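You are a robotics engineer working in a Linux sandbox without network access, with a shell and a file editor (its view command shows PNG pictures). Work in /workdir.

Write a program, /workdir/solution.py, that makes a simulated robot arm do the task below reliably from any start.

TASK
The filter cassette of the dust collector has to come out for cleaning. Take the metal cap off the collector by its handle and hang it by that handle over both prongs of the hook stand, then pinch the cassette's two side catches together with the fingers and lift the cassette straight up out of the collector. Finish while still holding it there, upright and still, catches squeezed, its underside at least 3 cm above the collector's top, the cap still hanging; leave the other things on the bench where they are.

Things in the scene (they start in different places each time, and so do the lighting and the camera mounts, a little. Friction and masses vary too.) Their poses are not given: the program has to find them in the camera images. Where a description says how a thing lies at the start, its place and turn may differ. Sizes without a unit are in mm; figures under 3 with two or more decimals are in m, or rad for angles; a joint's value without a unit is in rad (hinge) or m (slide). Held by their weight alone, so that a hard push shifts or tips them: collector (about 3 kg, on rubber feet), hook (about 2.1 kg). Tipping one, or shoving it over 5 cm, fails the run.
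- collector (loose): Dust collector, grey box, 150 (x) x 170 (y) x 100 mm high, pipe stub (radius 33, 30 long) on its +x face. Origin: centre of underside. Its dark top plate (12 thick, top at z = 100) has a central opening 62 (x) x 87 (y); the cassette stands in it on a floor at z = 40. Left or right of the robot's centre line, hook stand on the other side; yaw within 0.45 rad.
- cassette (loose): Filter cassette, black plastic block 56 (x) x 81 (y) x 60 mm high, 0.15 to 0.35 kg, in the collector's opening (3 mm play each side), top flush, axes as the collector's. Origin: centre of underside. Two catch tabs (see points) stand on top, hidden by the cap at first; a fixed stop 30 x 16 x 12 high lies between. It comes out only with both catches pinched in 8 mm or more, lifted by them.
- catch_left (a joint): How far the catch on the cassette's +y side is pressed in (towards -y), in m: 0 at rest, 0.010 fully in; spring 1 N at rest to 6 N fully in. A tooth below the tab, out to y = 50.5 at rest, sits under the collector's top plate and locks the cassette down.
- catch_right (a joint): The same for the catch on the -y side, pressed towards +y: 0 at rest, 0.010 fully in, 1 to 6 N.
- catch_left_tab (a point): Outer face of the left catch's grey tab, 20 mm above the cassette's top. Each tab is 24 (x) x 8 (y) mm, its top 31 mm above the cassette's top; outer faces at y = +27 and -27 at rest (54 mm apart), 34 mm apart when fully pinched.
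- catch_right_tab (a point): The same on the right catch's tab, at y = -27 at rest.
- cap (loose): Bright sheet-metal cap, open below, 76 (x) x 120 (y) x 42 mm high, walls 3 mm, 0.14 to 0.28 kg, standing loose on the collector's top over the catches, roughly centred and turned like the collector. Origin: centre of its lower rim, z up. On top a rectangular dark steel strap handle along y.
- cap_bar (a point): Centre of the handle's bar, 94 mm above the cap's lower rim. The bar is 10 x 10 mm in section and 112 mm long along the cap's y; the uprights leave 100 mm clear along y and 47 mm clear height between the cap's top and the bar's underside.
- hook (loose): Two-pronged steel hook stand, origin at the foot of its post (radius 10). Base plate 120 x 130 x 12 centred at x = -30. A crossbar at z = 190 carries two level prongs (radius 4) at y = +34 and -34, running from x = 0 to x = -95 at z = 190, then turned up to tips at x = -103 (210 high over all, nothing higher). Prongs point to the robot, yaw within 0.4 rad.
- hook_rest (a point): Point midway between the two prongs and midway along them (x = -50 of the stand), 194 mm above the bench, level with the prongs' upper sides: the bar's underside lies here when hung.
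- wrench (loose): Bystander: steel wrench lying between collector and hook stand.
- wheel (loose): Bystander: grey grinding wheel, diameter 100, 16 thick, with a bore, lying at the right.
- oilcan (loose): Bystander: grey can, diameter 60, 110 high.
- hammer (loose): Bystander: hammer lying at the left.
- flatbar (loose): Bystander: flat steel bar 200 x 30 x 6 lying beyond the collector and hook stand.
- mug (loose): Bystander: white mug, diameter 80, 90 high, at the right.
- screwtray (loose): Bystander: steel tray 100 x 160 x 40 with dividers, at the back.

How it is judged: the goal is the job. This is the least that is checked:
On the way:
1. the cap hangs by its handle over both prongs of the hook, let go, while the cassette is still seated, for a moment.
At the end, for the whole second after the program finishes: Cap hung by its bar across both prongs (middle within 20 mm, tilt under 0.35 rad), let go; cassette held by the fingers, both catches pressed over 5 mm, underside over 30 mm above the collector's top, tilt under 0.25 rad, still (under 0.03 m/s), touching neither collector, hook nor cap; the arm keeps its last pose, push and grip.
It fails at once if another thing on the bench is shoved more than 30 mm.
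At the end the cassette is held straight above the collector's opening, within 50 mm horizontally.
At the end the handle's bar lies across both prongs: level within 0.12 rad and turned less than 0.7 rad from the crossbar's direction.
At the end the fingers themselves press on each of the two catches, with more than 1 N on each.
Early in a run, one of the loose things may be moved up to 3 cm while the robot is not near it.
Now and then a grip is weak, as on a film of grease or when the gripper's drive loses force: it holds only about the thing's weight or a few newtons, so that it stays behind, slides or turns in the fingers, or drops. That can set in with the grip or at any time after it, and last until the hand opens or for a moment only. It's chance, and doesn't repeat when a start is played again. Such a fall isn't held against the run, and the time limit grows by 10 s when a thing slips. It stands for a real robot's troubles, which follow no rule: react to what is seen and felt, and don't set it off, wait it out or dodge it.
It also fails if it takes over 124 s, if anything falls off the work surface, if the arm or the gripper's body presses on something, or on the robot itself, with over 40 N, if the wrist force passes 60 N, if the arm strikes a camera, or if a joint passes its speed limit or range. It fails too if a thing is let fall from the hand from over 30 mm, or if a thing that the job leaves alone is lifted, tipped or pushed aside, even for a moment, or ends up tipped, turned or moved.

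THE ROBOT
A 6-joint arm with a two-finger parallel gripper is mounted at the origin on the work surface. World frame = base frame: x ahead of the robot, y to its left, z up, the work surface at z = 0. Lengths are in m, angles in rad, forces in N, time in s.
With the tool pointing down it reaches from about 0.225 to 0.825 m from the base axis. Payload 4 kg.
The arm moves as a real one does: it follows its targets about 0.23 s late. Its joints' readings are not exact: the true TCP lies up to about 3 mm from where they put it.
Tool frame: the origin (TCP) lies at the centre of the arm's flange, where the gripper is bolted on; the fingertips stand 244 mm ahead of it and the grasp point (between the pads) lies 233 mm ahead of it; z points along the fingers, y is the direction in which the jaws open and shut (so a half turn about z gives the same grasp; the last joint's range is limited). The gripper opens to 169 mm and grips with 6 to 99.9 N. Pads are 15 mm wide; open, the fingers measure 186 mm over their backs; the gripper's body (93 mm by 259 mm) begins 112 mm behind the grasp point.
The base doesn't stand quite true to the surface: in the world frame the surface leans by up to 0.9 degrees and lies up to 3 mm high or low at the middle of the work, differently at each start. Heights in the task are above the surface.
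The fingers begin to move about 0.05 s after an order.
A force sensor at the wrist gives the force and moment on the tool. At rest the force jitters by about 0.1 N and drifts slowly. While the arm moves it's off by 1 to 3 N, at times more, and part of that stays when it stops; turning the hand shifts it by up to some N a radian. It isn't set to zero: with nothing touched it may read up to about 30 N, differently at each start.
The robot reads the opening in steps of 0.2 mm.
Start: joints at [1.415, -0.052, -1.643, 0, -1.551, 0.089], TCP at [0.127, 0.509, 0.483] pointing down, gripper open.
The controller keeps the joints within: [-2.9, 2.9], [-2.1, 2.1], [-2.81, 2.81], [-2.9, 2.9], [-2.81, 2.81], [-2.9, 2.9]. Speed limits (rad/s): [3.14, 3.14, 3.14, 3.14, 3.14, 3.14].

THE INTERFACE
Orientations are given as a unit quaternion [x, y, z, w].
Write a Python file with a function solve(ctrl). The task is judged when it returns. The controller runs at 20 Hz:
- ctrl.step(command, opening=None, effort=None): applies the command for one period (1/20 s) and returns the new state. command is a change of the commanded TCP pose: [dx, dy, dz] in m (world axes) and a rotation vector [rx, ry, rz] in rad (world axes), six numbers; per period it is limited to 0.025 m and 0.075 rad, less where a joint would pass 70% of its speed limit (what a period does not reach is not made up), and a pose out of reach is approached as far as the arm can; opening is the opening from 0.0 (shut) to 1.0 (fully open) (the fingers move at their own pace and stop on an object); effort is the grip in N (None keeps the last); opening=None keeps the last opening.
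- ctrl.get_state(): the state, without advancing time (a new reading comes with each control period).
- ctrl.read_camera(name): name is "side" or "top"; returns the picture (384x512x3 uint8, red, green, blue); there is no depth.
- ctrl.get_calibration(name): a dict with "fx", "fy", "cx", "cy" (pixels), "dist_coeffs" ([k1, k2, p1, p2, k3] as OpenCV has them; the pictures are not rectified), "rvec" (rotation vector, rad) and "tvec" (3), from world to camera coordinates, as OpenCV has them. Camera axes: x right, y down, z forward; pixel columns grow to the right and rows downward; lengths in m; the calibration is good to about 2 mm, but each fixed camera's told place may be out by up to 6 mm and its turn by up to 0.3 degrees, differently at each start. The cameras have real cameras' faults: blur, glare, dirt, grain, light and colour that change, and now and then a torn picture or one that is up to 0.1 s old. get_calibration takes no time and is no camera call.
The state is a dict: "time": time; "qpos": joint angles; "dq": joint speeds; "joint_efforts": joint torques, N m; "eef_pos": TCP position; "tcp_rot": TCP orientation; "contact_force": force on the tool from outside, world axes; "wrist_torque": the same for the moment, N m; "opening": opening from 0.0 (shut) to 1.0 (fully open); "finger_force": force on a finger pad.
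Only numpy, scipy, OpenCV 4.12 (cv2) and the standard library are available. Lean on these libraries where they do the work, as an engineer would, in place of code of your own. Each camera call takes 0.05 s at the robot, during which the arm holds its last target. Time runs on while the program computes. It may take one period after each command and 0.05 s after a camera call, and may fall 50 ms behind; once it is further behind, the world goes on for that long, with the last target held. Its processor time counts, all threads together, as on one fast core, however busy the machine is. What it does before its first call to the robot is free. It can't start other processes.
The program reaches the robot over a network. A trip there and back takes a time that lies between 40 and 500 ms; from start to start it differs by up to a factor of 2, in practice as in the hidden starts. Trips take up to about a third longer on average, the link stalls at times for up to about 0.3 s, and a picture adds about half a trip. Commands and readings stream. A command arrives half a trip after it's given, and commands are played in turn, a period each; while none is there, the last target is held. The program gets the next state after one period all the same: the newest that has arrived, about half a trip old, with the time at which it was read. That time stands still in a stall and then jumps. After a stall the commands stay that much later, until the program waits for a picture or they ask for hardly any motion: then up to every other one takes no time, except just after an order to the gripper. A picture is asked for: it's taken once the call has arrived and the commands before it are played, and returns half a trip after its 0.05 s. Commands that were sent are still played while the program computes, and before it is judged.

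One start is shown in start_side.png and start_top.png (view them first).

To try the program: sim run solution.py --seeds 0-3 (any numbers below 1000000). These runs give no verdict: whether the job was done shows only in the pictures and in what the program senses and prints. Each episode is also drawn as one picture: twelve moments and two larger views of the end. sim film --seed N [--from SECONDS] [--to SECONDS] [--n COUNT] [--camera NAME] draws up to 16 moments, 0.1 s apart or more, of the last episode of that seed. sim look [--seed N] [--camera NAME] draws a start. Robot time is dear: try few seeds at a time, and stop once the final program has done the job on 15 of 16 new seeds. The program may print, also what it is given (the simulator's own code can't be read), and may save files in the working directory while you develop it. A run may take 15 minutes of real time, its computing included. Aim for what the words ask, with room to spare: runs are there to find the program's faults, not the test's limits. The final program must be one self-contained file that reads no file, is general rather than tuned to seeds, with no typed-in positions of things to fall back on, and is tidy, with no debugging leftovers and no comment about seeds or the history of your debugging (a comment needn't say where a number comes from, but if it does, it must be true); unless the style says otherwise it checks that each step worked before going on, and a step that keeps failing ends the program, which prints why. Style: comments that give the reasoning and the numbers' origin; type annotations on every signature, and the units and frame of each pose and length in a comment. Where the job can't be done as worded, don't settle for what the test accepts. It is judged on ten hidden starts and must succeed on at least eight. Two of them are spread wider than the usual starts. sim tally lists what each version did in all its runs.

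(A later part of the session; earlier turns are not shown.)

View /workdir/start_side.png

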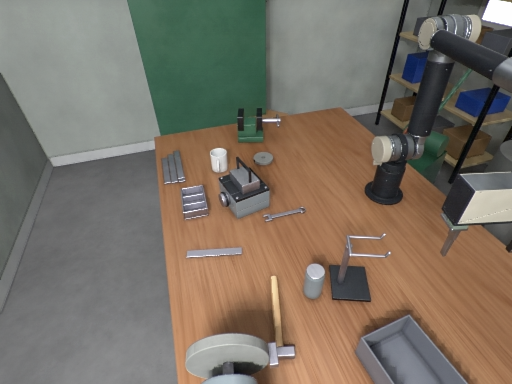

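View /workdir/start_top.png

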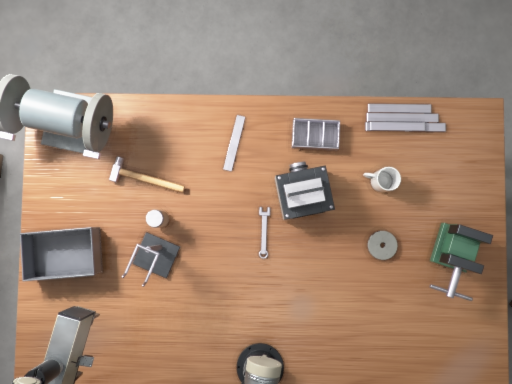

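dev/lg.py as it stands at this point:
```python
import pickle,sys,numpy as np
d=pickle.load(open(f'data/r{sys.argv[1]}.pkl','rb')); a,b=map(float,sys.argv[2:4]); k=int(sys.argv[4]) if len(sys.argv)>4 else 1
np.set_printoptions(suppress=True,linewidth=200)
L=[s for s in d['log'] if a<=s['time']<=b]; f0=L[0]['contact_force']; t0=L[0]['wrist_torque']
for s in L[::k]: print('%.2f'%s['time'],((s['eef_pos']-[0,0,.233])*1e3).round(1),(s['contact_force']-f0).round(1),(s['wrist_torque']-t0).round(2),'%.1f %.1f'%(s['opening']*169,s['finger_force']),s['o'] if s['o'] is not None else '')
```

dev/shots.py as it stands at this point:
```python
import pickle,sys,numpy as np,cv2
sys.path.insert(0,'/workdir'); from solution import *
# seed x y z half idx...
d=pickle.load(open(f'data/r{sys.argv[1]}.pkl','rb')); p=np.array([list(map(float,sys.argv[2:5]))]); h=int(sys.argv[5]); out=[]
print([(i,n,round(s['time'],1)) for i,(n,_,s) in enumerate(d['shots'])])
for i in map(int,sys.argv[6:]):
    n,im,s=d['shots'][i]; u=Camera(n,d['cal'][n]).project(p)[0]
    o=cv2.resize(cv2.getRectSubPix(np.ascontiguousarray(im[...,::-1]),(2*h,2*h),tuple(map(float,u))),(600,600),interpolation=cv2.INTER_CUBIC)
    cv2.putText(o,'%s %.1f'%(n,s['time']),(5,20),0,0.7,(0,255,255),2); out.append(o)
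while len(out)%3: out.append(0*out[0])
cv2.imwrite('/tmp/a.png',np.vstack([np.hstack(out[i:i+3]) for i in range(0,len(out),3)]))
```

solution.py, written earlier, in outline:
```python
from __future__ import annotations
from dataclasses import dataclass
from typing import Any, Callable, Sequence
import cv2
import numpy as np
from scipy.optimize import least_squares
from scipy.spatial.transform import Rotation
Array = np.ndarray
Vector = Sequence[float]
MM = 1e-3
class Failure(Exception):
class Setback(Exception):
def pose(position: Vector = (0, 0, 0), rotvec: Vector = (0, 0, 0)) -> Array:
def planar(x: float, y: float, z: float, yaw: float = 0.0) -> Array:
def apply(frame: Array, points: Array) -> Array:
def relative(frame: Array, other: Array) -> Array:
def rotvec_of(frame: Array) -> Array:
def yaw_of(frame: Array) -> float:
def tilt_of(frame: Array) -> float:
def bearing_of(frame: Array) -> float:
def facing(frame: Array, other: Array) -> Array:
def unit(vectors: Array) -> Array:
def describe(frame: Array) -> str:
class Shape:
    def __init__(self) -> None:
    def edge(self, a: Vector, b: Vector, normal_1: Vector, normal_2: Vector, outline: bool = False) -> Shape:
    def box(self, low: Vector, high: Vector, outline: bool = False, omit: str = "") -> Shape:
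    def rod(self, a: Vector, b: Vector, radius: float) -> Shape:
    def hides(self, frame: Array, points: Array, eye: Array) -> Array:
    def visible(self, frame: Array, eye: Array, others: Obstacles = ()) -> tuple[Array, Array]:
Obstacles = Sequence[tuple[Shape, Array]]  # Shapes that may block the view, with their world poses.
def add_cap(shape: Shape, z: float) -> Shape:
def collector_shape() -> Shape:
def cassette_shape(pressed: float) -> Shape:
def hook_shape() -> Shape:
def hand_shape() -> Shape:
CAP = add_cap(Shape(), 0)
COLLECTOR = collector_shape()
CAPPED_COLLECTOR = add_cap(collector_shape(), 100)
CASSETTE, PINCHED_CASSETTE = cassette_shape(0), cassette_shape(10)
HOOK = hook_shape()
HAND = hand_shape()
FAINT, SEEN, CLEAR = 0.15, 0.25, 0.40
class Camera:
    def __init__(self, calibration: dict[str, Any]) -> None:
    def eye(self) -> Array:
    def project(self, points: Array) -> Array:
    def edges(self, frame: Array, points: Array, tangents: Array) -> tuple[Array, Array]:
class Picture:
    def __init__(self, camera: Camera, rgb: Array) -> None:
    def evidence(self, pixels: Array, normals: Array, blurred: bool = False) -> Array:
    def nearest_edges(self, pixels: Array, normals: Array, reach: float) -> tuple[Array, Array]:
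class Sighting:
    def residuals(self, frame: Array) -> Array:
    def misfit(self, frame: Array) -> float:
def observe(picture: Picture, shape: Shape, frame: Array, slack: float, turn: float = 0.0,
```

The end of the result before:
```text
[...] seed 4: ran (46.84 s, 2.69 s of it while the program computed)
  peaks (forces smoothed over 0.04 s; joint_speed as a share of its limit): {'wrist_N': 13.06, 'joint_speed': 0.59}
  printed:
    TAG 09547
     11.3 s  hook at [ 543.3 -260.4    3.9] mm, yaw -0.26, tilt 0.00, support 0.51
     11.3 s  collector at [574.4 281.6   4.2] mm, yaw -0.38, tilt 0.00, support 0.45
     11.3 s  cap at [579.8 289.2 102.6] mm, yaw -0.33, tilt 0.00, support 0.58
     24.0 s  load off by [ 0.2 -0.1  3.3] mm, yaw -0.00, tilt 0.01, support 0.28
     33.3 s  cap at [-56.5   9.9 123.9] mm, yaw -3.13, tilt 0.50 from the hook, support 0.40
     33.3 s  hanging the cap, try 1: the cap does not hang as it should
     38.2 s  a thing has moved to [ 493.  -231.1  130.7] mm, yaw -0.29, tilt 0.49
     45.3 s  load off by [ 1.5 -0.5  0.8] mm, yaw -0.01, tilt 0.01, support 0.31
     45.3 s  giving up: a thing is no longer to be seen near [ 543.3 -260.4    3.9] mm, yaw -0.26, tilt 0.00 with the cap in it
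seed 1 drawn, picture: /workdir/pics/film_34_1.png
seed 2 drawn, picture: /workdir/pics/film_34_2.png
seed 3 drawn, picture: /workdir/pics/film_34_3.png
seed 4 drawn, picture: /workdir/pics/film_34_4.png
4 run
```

```bash
cd /workdir/dev; python3 lg.py 4 22.5 30.5 2; python3 shots.py 4 .46 -.24 .15 42 4 7 8 9 10 11
```

View /tmp/a.png

```text
22.52 [ 396.9 -123.1  241.3] [0. 0. 0.] [0. 0. 0.] 9.8 20.0 
22.62 [ 390.  -146.1  240.1] [-0.6 -0.6  0.3] [-0.04  0.02  0.02] 9.8 20.0 
22.73 [ 382.6 -171.1  239.8] [-1.3 -1.1  1. ] [-0.04  0.02  0.01] 9.8 20.0 
22.83 [ 377.2 -189.7  239.9] [-1.9 -3.  -0.2] [-0.21  0.06  0.01] 9.8 20.0 
22.92 [ 374.1 -200.6  239.9] [-0.9 -2.7 -0.8] [-0.19  0.07  0.02] 9.8 20.0 
23.02 [ 372.2 -208.3  240.4] [-0.6 -1.3  0.2] [-0.12  0.03  0.01] 9.8 20.0 
23.13 [ 371.9 -211.2  240.9] [-0.9 -1.2 -0. ] [-0.07  0.04 -0.  ] 9.8 20.0 
23.23 [ 371.9 -212.2  241.2] [-0.8 -0.9  0.4] [-0.05  0.03  0.01] 9.8 20.0 
23.33 [ 372.  -212.5  241.3] [-0.8 -1.1  0.1] [-0.05  0.04  0.01] 9.8 20.0 
23.42 [ 372.1 -212.7  241.3] [-1.  -1.1  0. ] [-0.04  0.02 -0.  ] 9.8 20.0 
24.21 [ 372.1 -213.   241.5] [-1.  -1.2  0.1] [-0.04  0.04 -0.  ] 9.8 20.0 
24.30 [ 372.1 -213.   241.5] [-1.  -1.1  0.1] [-0.04  0.04  0.  ] 9.8 20.0 
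24.41 [ 372.1 -213.   241.5] [-1.  -1.1  0.1] [-0.05  0.04 -0.  ] 9.8 20.0 
24.51 [ 372.1 -213.   241.4] [-1.  -1.   0.1] [-0.03  0.04  0.  ] 9.8 20.0 
24.61 [ 372.5 -213.2  241.3] [-1.4 -0.5 -0.1] [-0.01  0.09  0.  ] 9.8 20.0 
24.71 [ 375.6 -214.   240.3] [-1.5 -0.3  0.3] [-0.02  0.14  0.  ] 9.8 20.0 
24.80 [ 382.1 -215.1  238.1] [-1.2 -0.9  0.1] [-0.01  0.1   0.  ] 9.8 20.0 
24.91 [ 392.7 -216.9  234.4] [-1.  -1.6 -0.7] [-0.04  0.03  0.  ] 9.8 20.0 
25.00 [ 401.3 -218.3  231.3] [-1.1 -1.9  0.1] [-0.01 -0.   -0.01] 9.8 20.0 
25.09 [ 407.2 -219.2  229.3] [-0.1 -1.5 -0.6] [-0.   -0.02  0.01] 9.8 20.0 
25.21 [ 411.4 -219.8  228.3] [-0.4 -0.5 -0.1] [-0.    0.02 -0.  ] 9.8 20.0 
25.30 [ 414.5 -220.5  228.2] [-1.5 -0.5 -0.9] [ 0.03  0.15 -0.  ] 9.8 20.0 
25.40 [ 419.9 -222.   228.2] [-1.1 -0.5 -0.4] [ 0.01  0.06 -0.  ] 9.8 20.0 
25.50 [ 427.  -223.9  228.1] [-1.7 -1.6 -0.3] [0.   0.05 0.  ] 9.8 20.0 
25.60 [ 435.5 -226.2  228.1] [-0.9 -0.7 -0.5] [-0.    0.05 -0.  ] 9.8 20.0 
25.70 [ 445.  -228.8  228. ] [-0.5 -1.5 -0.1] [-0.    0.02 -0.  ] 9.8 20.0 
25.81 [ 455.6 -231.6  227.9] [-0.8 -1.1 -0.2] [-0.    0.01  0.01] 9.8 20.0 
25.91 [ 465.1 -234.2  227.8] [-0.1 -1.1  0. ] [-0.01  0.    0.  ] 9.8 20.0 
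26.00 [ 472.8 -236.3  227.8] [-1.2 -0.7  0.8] [-0.    0.01  0.01] 9.8 20.0 
26.11 [ 480.6 -238.4  227.6] [-0.5 -1.3  0.9] [-0.02 -0.01  0.  ] 9.8 20.0 
26.19 [ 484.8 -239.6  227.6] [-0.2 -1.1 -0.5] [ 0.   -0.01  0.  ] 9.8 20.0 
26.31 [ 488.  -240.4  227.5] [-0.5 -1.2 -0.5] [-0.02 -0.01  0.  ] 9.8 20.0 
26.39 [ 488.9 -240.6  227. ] [-1.  -1.1 -0.3] [-0.01 -0.01  0.  ] 9.8 20.0 
26.51 [ 489.2 -240.7  225.8] [-2.1 -0.7  0.5] [ 0.05  0.18 -0.02] 9.8 20.0 
26.60 [ 489.8 -241.   222.9] [-0.1 -0.9  0.7] [-0.01 -0.01 -0.  ] 9.8 20.0 
26.71 [ 489.8 -241.   216.7] [ 0.1 -1.1  0.5] [-0.01  0.01 -0.  ] 9.8 20.0 
26.79 [ 489.5 -240.9  211.6] [-0.9 -0.9 -0.1] [ 0.02  0.09 -0.  ] 9.8 20.0 
26.90 [ 489.5 -240.8  205.6] [-1.1 -0.7  0.2] [-0.    0.02  0.01] 9.8 20.0 
27.01 [ 489.4 -240.8  201.1] [-0.7 -0.7 -0.5] [-0.    0.01 -0.  ] 9.8 20.0 
27.11 [ 489.4 -240.8  198.8] [-0.8 -0.8 -0.1] [-0.01  0.    0.01] 9.8 20.0 
27.21 [ 489.4 -240.8  198. ] [-0.7 -0.7  2.3] [0.05 0.07 0.  ] 9.8 19.9 
27.30 [ 489.5 -240.8  197.9] [-1.1 -0.9  3.2] [0.07 0.13 0.03] 9.8 19.9 
27.41 [ 489.4 -240.8  197.7] [-1.3 -0.8  4.1] [0.08 0.2  0.03] 9.8 20.0 
27.50 [ 489.4 -240.8  197.7] [-1.5 -0.9  5. ] [0.11 0.24 0.03] 9.8 20.0 
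27.61 [ 489.4 -240.8  197.7] [-1.8 -0.7  5.7] [0.15 0.26 0.03] 9.8 20.0 
27.71 [ 489.4 -240.8  197.7] [-1.6 -0.8  6.5] [0.16 0.29 0.03] 9.8 20.0 
27.81 [ 489.4 -240.8  197.6] [-1.8 -0.6  7.2] [0.18 0.31 0.03] 9.8 20.0 
27.90 [ 489.4 -240.8  197.7] [-1.8 -0.6  7.5] [0.19 0.32 0.04] 9.8 19.9 
28.00 [ 489.4 -240.8  197.6] [-1.8 -0.5  7.5] [0.19 0.32 0.03] 9.8 19.9 
28.10 [ 489.4 -240.8  197.6] [-2.4  0.  10.9] [0.32 0.47 0.03] 9.8 19.9 
28.21 [ 489.4 -240.8  197.5] [-3.1  0.5 13.2] [0.46 0.61 0.03] 9.8 19.9 
28.30 [ 489.4 -240.8  197.5] [-3.3  0.5 14. ] [0.49 0.68 0.02] 9.8 19.9 
28.40 [ 489.4 -240.8  197.5] [-3.4  0.6 14.5] [0.51 0.73 0.02] 9.8 19.9 
28.50 [ 489.4 -240.8  197.5] [-3.3  0.6 14.6] [0.5  0.73 0.02] 9.8 19.9 
28.61 [ 489.9 -241.1  195.5] [-0.9 -1.6  1.6] [-0.07  0.02  0.  ] 25.5 0.0 
28.70 [ 489.7 -241.   195.2] [-0.8 -1.5  1.9] [-0.04  0.03 -0.01] 36.2 0.0 
28.81 [ 489.4 -240.8  195.1] [-0.4 -0.9  1.4] [-0.01 -0.02  0.01] 37.8 0.0 
28.91 [ 489.4 -240.8  195.1] [-0.6 -1.1  1.5] [-0.01  0.01 -0.01] 38.0 0.0 
29.00 [ 489.4 -240.8  195.1] [-0.7 -1.   1.5] [-0.    0.01  0.01] 38.0 0.0 
29.11 [ 489.4 -240.8  195. ] [-0.6 -0.8  1.6] [-0.02  0.02  0.  ] 38.0 0.0 
29.21 [ 489.3 -240.8  195.1] [-0.7 -0.8  1.4] [-0.01  0.02  0.  ] 38.0 0.0 
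29.29 [ 489.3 -240.8  195.1] [-0.6 -0.9  1.4] [-0.01  0.02  0.  ] 38.0 0.0 
29.41 [ 489.3 -240.8  195.1] [-0.7 -1.   1.4] [-0.01  0.01  0.01] 38.0 0.0 
29.51 [ 489.2 -240.8  195.1] [-0.5 -1.4  1.1] [-0.02  0.    0.01] 38.0 0.0 
29.60 [ 488.7 -240.6  195.7] [-0.8 -0.9 -0.4] [-0.    0.02 -0.  ] 38.0 0.0 
29.71 [ 489.2 -240.8  203.3] [ 0.3 -1.3  0.4] [-0.01  0.01  0.  ] 38.0 0.0 
29.81 [ 489.6 -240.9  216.8] [ 0.6 -2.1  0.8] [-0.01 -0.01  0.  ] 38.0 0.0 
29.91 [ 489.8 -241.   232.4] [-0.5 -1.3  2.2] [-0.01  0.02 -0.  ] 38.0 0.0 
30.00 [ 489.8 -241.   245. ] [-0.2 -1.7  3.3] [-0.01  0.    0.01] 38.0 0.0 
30.11 [ 489.6 -240.9  254.2] [-1.  -1.3  2.3] [-0.02  0.01 -0.  ] 38.0 0.0 
30.20 [ 488.9 -240.5  257.3] [-0.5 -1.2  1.2] [-0.04  0.01  0.01] 38.0 0.0 
30.28 [ 487.6 -238.6  259.9] [-0.6 -1.2  2. ] [-0.05  0.02  0.  ] 38.0 0.0 
30.40 [ 481.5 -231.3  261.4] [ 0.1 -1.5  0.6] [-0.09 -0.04  0.  ] 38.0 0.0 
[(0, 'side', 3.1), (1, 'top', 3.6), (2, 'side', 6.8), (3, 'top', 7.4), (4, 'side', 10.8), (5, 'top', 11.3), (6, 'side', 15.7), (7, 'side', 24.0), (8, 'side', 32.8), (9, 'top', 33.3), (10, 'side', 38.2), (11, 'side', 45.3)]
Traceback (most recent call last):
  File "/workdir/dev/shots.py", line 7, in <module>
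    n,im,s=d['shots'][i]; u=Camera(n,d['cal'][n]).project(p)[0]
                            ~~~~~~^^^^^^^^^^^^^^^
TypeError: Camera.__init__() takes 2 positional arguments but 3 were given
```

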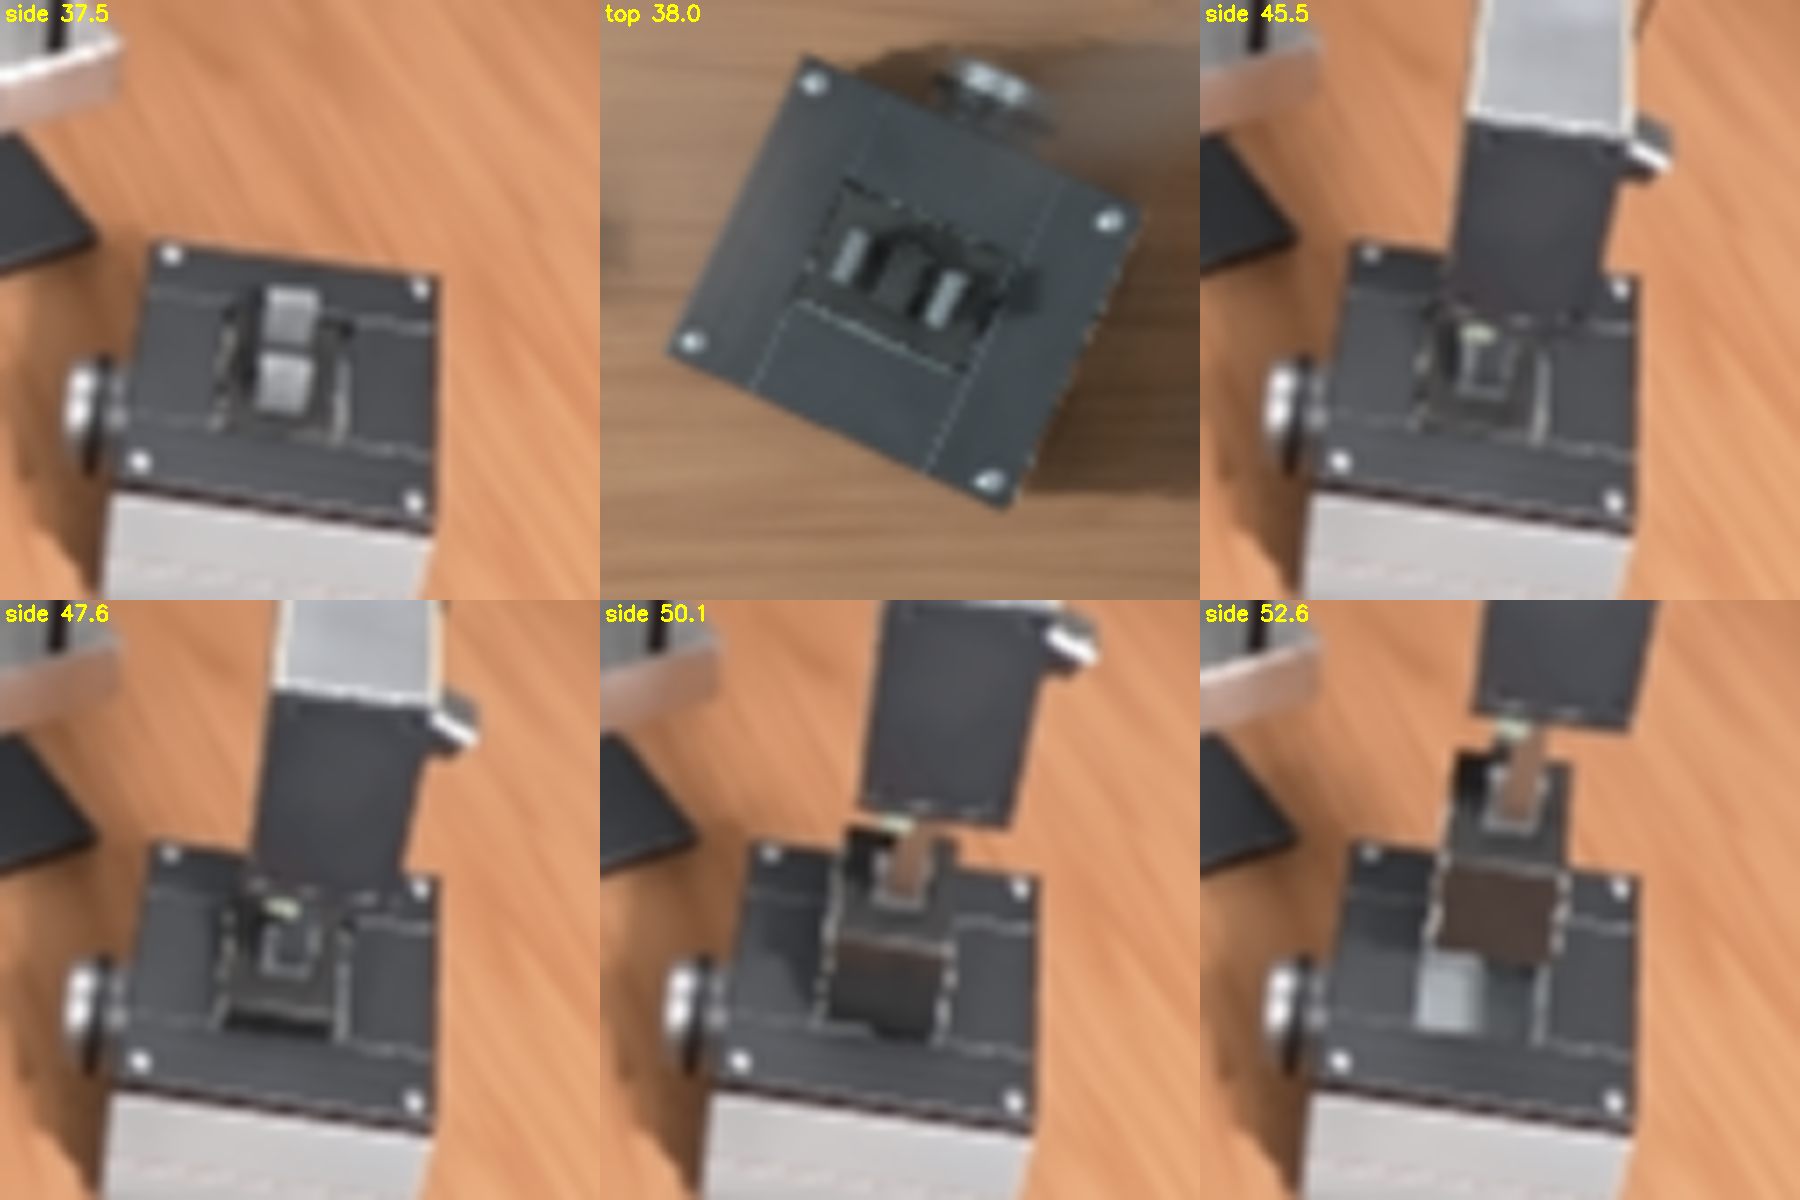

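```bash
cd /workdir/dev; sed -i "s/Camera(n,d/Camera(d/" shots.py; python3 shots.py 4 .46 -.24 .15 42 4 7 8 9 10 11
```

View /tmp/a.png

```text
[(0, 'side', 3.1), (1, 'top', 3.6), (2, 'side', 6.8), (3, 'top', 7.4), (4, 'side', 10.8), (5, 'top', 11.3), (6, 'side', 15.7), (7, 'side', 24.0), (8, 'side', 32.8), (9, 'top', 33.3), (10, 'side', 38.2), (11, 'side', 45.3)]
```

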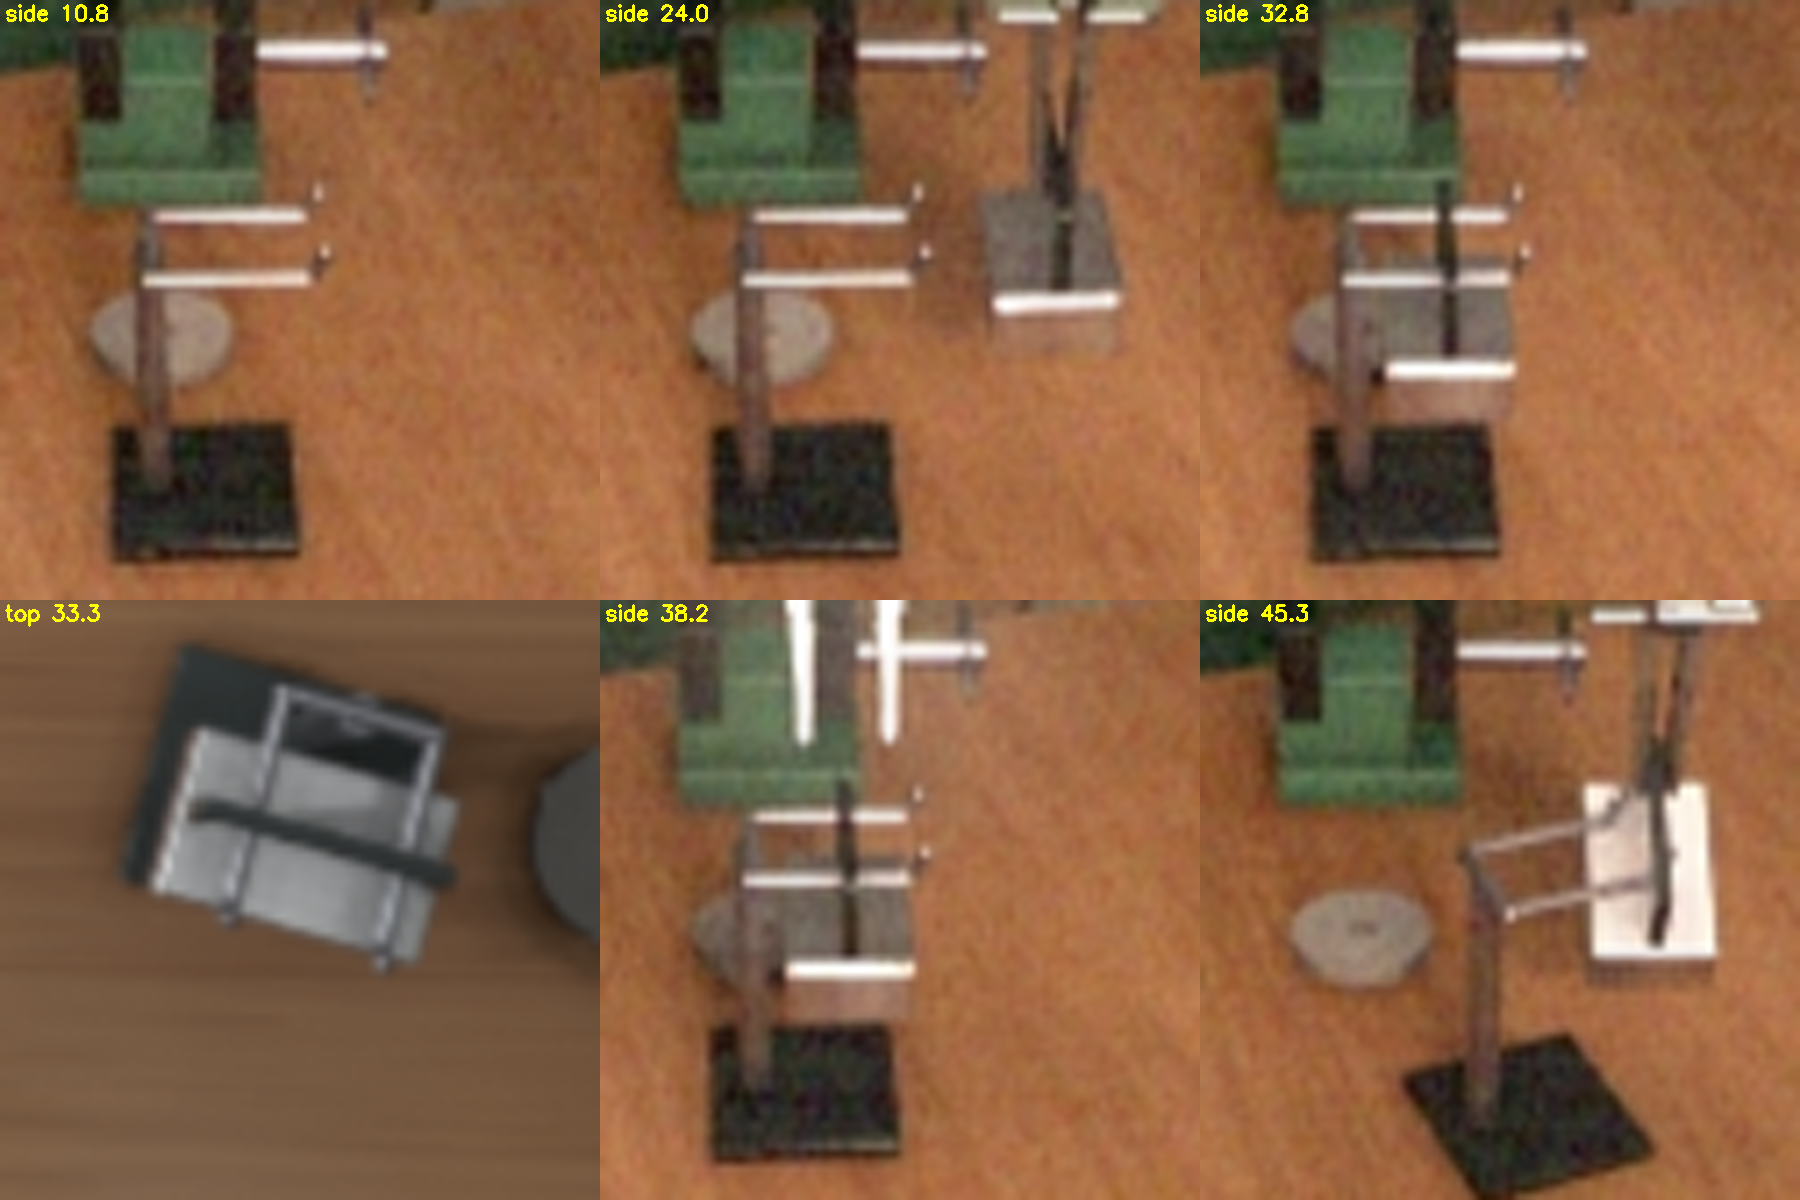

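```bash
cd /workdir/dev; cat > off.py <<'E'
import pickle,sys,numpy as np,cv2
sys.path.insert(0,'/workdir'); from solution import *
import solution as S
np.set_printoptions(suppress=True,linewidth=200)
class Fake:
    def __init__(s,d): s.d=d; s.st=d['shots'][5][2]
    def get_state(s): return s.st
    def get_calibration(s,n): return s.d['cal'][n]
def load(f,quiet=True):
    d=pickle.load(open(f,'rb')); job=Job(Fake(d))
    if quiet: job.say=lambda t:None
    P=[Picture(job.cameras[n],im) for n,im,s in d['shots']]
    def hand(i): job.arm.state=d['shots'][i][2]; return job.arm.hand
    for k,c in enumerate(job.cameras.values()): calibrate(c,[(P[i+k],hand(i+1)) for i in (0,2,4)])
    job.pictures=P[4:6]; job.survey()
    return d,job,P,hand
def draw(pic,items,scale=6,half=42):
    c=pic.camera.project(apply(items[0][1],items[0][0].samples[:,:3])).mean(0)
    x0,y0=int(c[0])-half,int(c[1])-half
    M=np.array([[scale,0,-x0*scale],[0,scale,-y0*scale]],float)
    im=cv2.warpAffine(np.clip(pic.image[...,::-1],0,255).astype(np.uint8),M,(2*half*scale,)*2,flags=cv2.INTER_CUBIC)
    for s,T in items:
        p,t=s.visible(T,pic.camera.eye,[o for o in items if o[0] is not s])
        for u in (pic.camera.project(apply(T,p))-[x0,y0])*scale: cv2.circle(im,(int(round(u[0])),int(round(u[1]))),1,(0,255,0),-1)
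    return im
E
cat > t3.py <<'E'
from off import *
HUNG=(0.015,0.008,2*MM,0.01,0.03,0.1); rows=[]
for k in (1,2,3,4):
    d,job,P,hand=load(f'data/r{k}.pkl')
    g=job.hook@planar(HUNG_X,0,HUNG_Z)
    for name,pp in(('empty',P[4:6]),('hung',P[8:10])):
        f=refine(pp,CAP,g,HUNG,7,0.1)
        print(k,name,describe(relative(job.hook,f.frame)),round(f.support,2),[round(refine([p],CAP,f.frame,(1e-6,)*6,1).support,2) for p in pp])
    f2=refine(P[8:10],CAP,job.cap,SLID,7,0.1); print('   cap gone from collector',round(f2.support,2))
    r=[draw(p,[(CAP,f.frame)]) for p in P[8:10]]
    if k<4:
        h=hand(-1); c=h@np.linalg.inv(CASSETTE_GRASP)
        print('   cassette',[round(refine([P[-1]],PINCHED_CASSETTE,c@planar(0,0,z*MM),(1e-6,)*6,1,0,[(HAND,h)]).support,2) for z in range(-20,9,2)])
        r.append(draw(P[-1],[(PINCHED_CASSETTE,c),(HAND,h)],10,25)[:500,:500]); r[-1]=cv2.resize(r[-1],(504,504))
    else: r.append(r[0]*0)
    h=hand(7); c=facing(h@np.linalg.inv(planar(0,0,CAP_GRASP_Z,np.pi/2)@DOWN),job.hook)
    print('   cap',[round(refine([P[7]],CAP,c@planar(0,0,z*MM),(1e-6,)*6,1,0,[(HAND,h)]).support,2) for z in range(-20,9,2)])
    r.append(draw(P[7],[(CAP,c)]))
    rows.append(np.hstack(r))
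cv2.imwrite('/tmp/a.png',np.vstack(rows))
E
export OMP_NUM_THREADS=1 OPENBLAS_NUM_THREADS=1; python3 t3.py
```

View /tmp/a.png

```text
1 empty [-41.3 -19.8 105. ] mm, yaw -0.01, tilt 0.00 0.09 [-0.02, 0.24]
1 hung [-58.3   0.7 104.4] mm, yaw -0.01, tilt 0.00 0.41 [0.36, 0.47]
   cap gone from collector 0.0
   cassette [0.05, 0.05, 0.07, 0.09, 0.13, 0.16, 0.19, 0.22, 0.23, 0.22, 0.21, 0.18, 0.16, 0.15, 0.13]
   cap [0.08, 0.08, 0.08, 0.09, 0.11, 0.14, 0.2, 0.27, 0.36, 0.43, 0.46, 0.46, 0.41, 0.33, 0.24]
2 empty [-58.3 -24.5 105. ] mm, yaw 0.00, tilt 0.01 0.06 [-0.02, 0.17]
2 hung [-56.1  -1.  103.8] mm, yaw 0.01, tilt 0.02 0.43 [0.36, 0.53]
   cap gone from collector -0.05
   cassette [0.18, 0.17, 0.18, 0.19, 0.21, 0.23, 0.27, 0.3, 0.3, 0.3, 0.31, 0.31, 0.29, 0.26, 0.25]
   cap [0.26, 0.26, 0.29, 0.32, 0.34, 0.37, 0.4, 0.41, 0.42, 0.43, 0.41, 0.4, 0.4, 0.38, 0.35]
3 empty [-59.   0. 105.] mm, yaw 0.00, tilt 0.00 -0.1 [-0.1, -0.11]
3 hung [-59.3   2.7 103.6] mm, yaw -0.01, tilt 0.00 0.4 [0.32, 0.52]
   cap gone from collector -0.07
   cassette [0.05, 0.06, 0.07, 0.09, 0.12, 0.16, 0.2, 0.22, 0.23, 0.21, 0.2, 0.17, 0.15, 0.14, 0.13]
   cap [0.11, 0.13, 0.17, 0.2, 0.24, 0.28, 0.3, 0.32, 0.33, 0.33, 0.33, 0.32, 0.3, 0.26, 0.23]
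4 empty [-56.8  14.8 104.8] mm, yaw 0.01, tilt 0.01 0.04 [-0.11, 0.24]
4 hung [-56.4  -0.3 105.4] mm, yaw 0.00, tilt 0.01 0.32 [0.15, 0.54]
   cap gone from collector -0.04
   cap [0.07, 0.08, 0.1, 0.13, 0.16, 0.18, 0.2, 0.22, 0.21, 0.21, 0.22, 0.25, 0.27, 0.27, 0.26]
```

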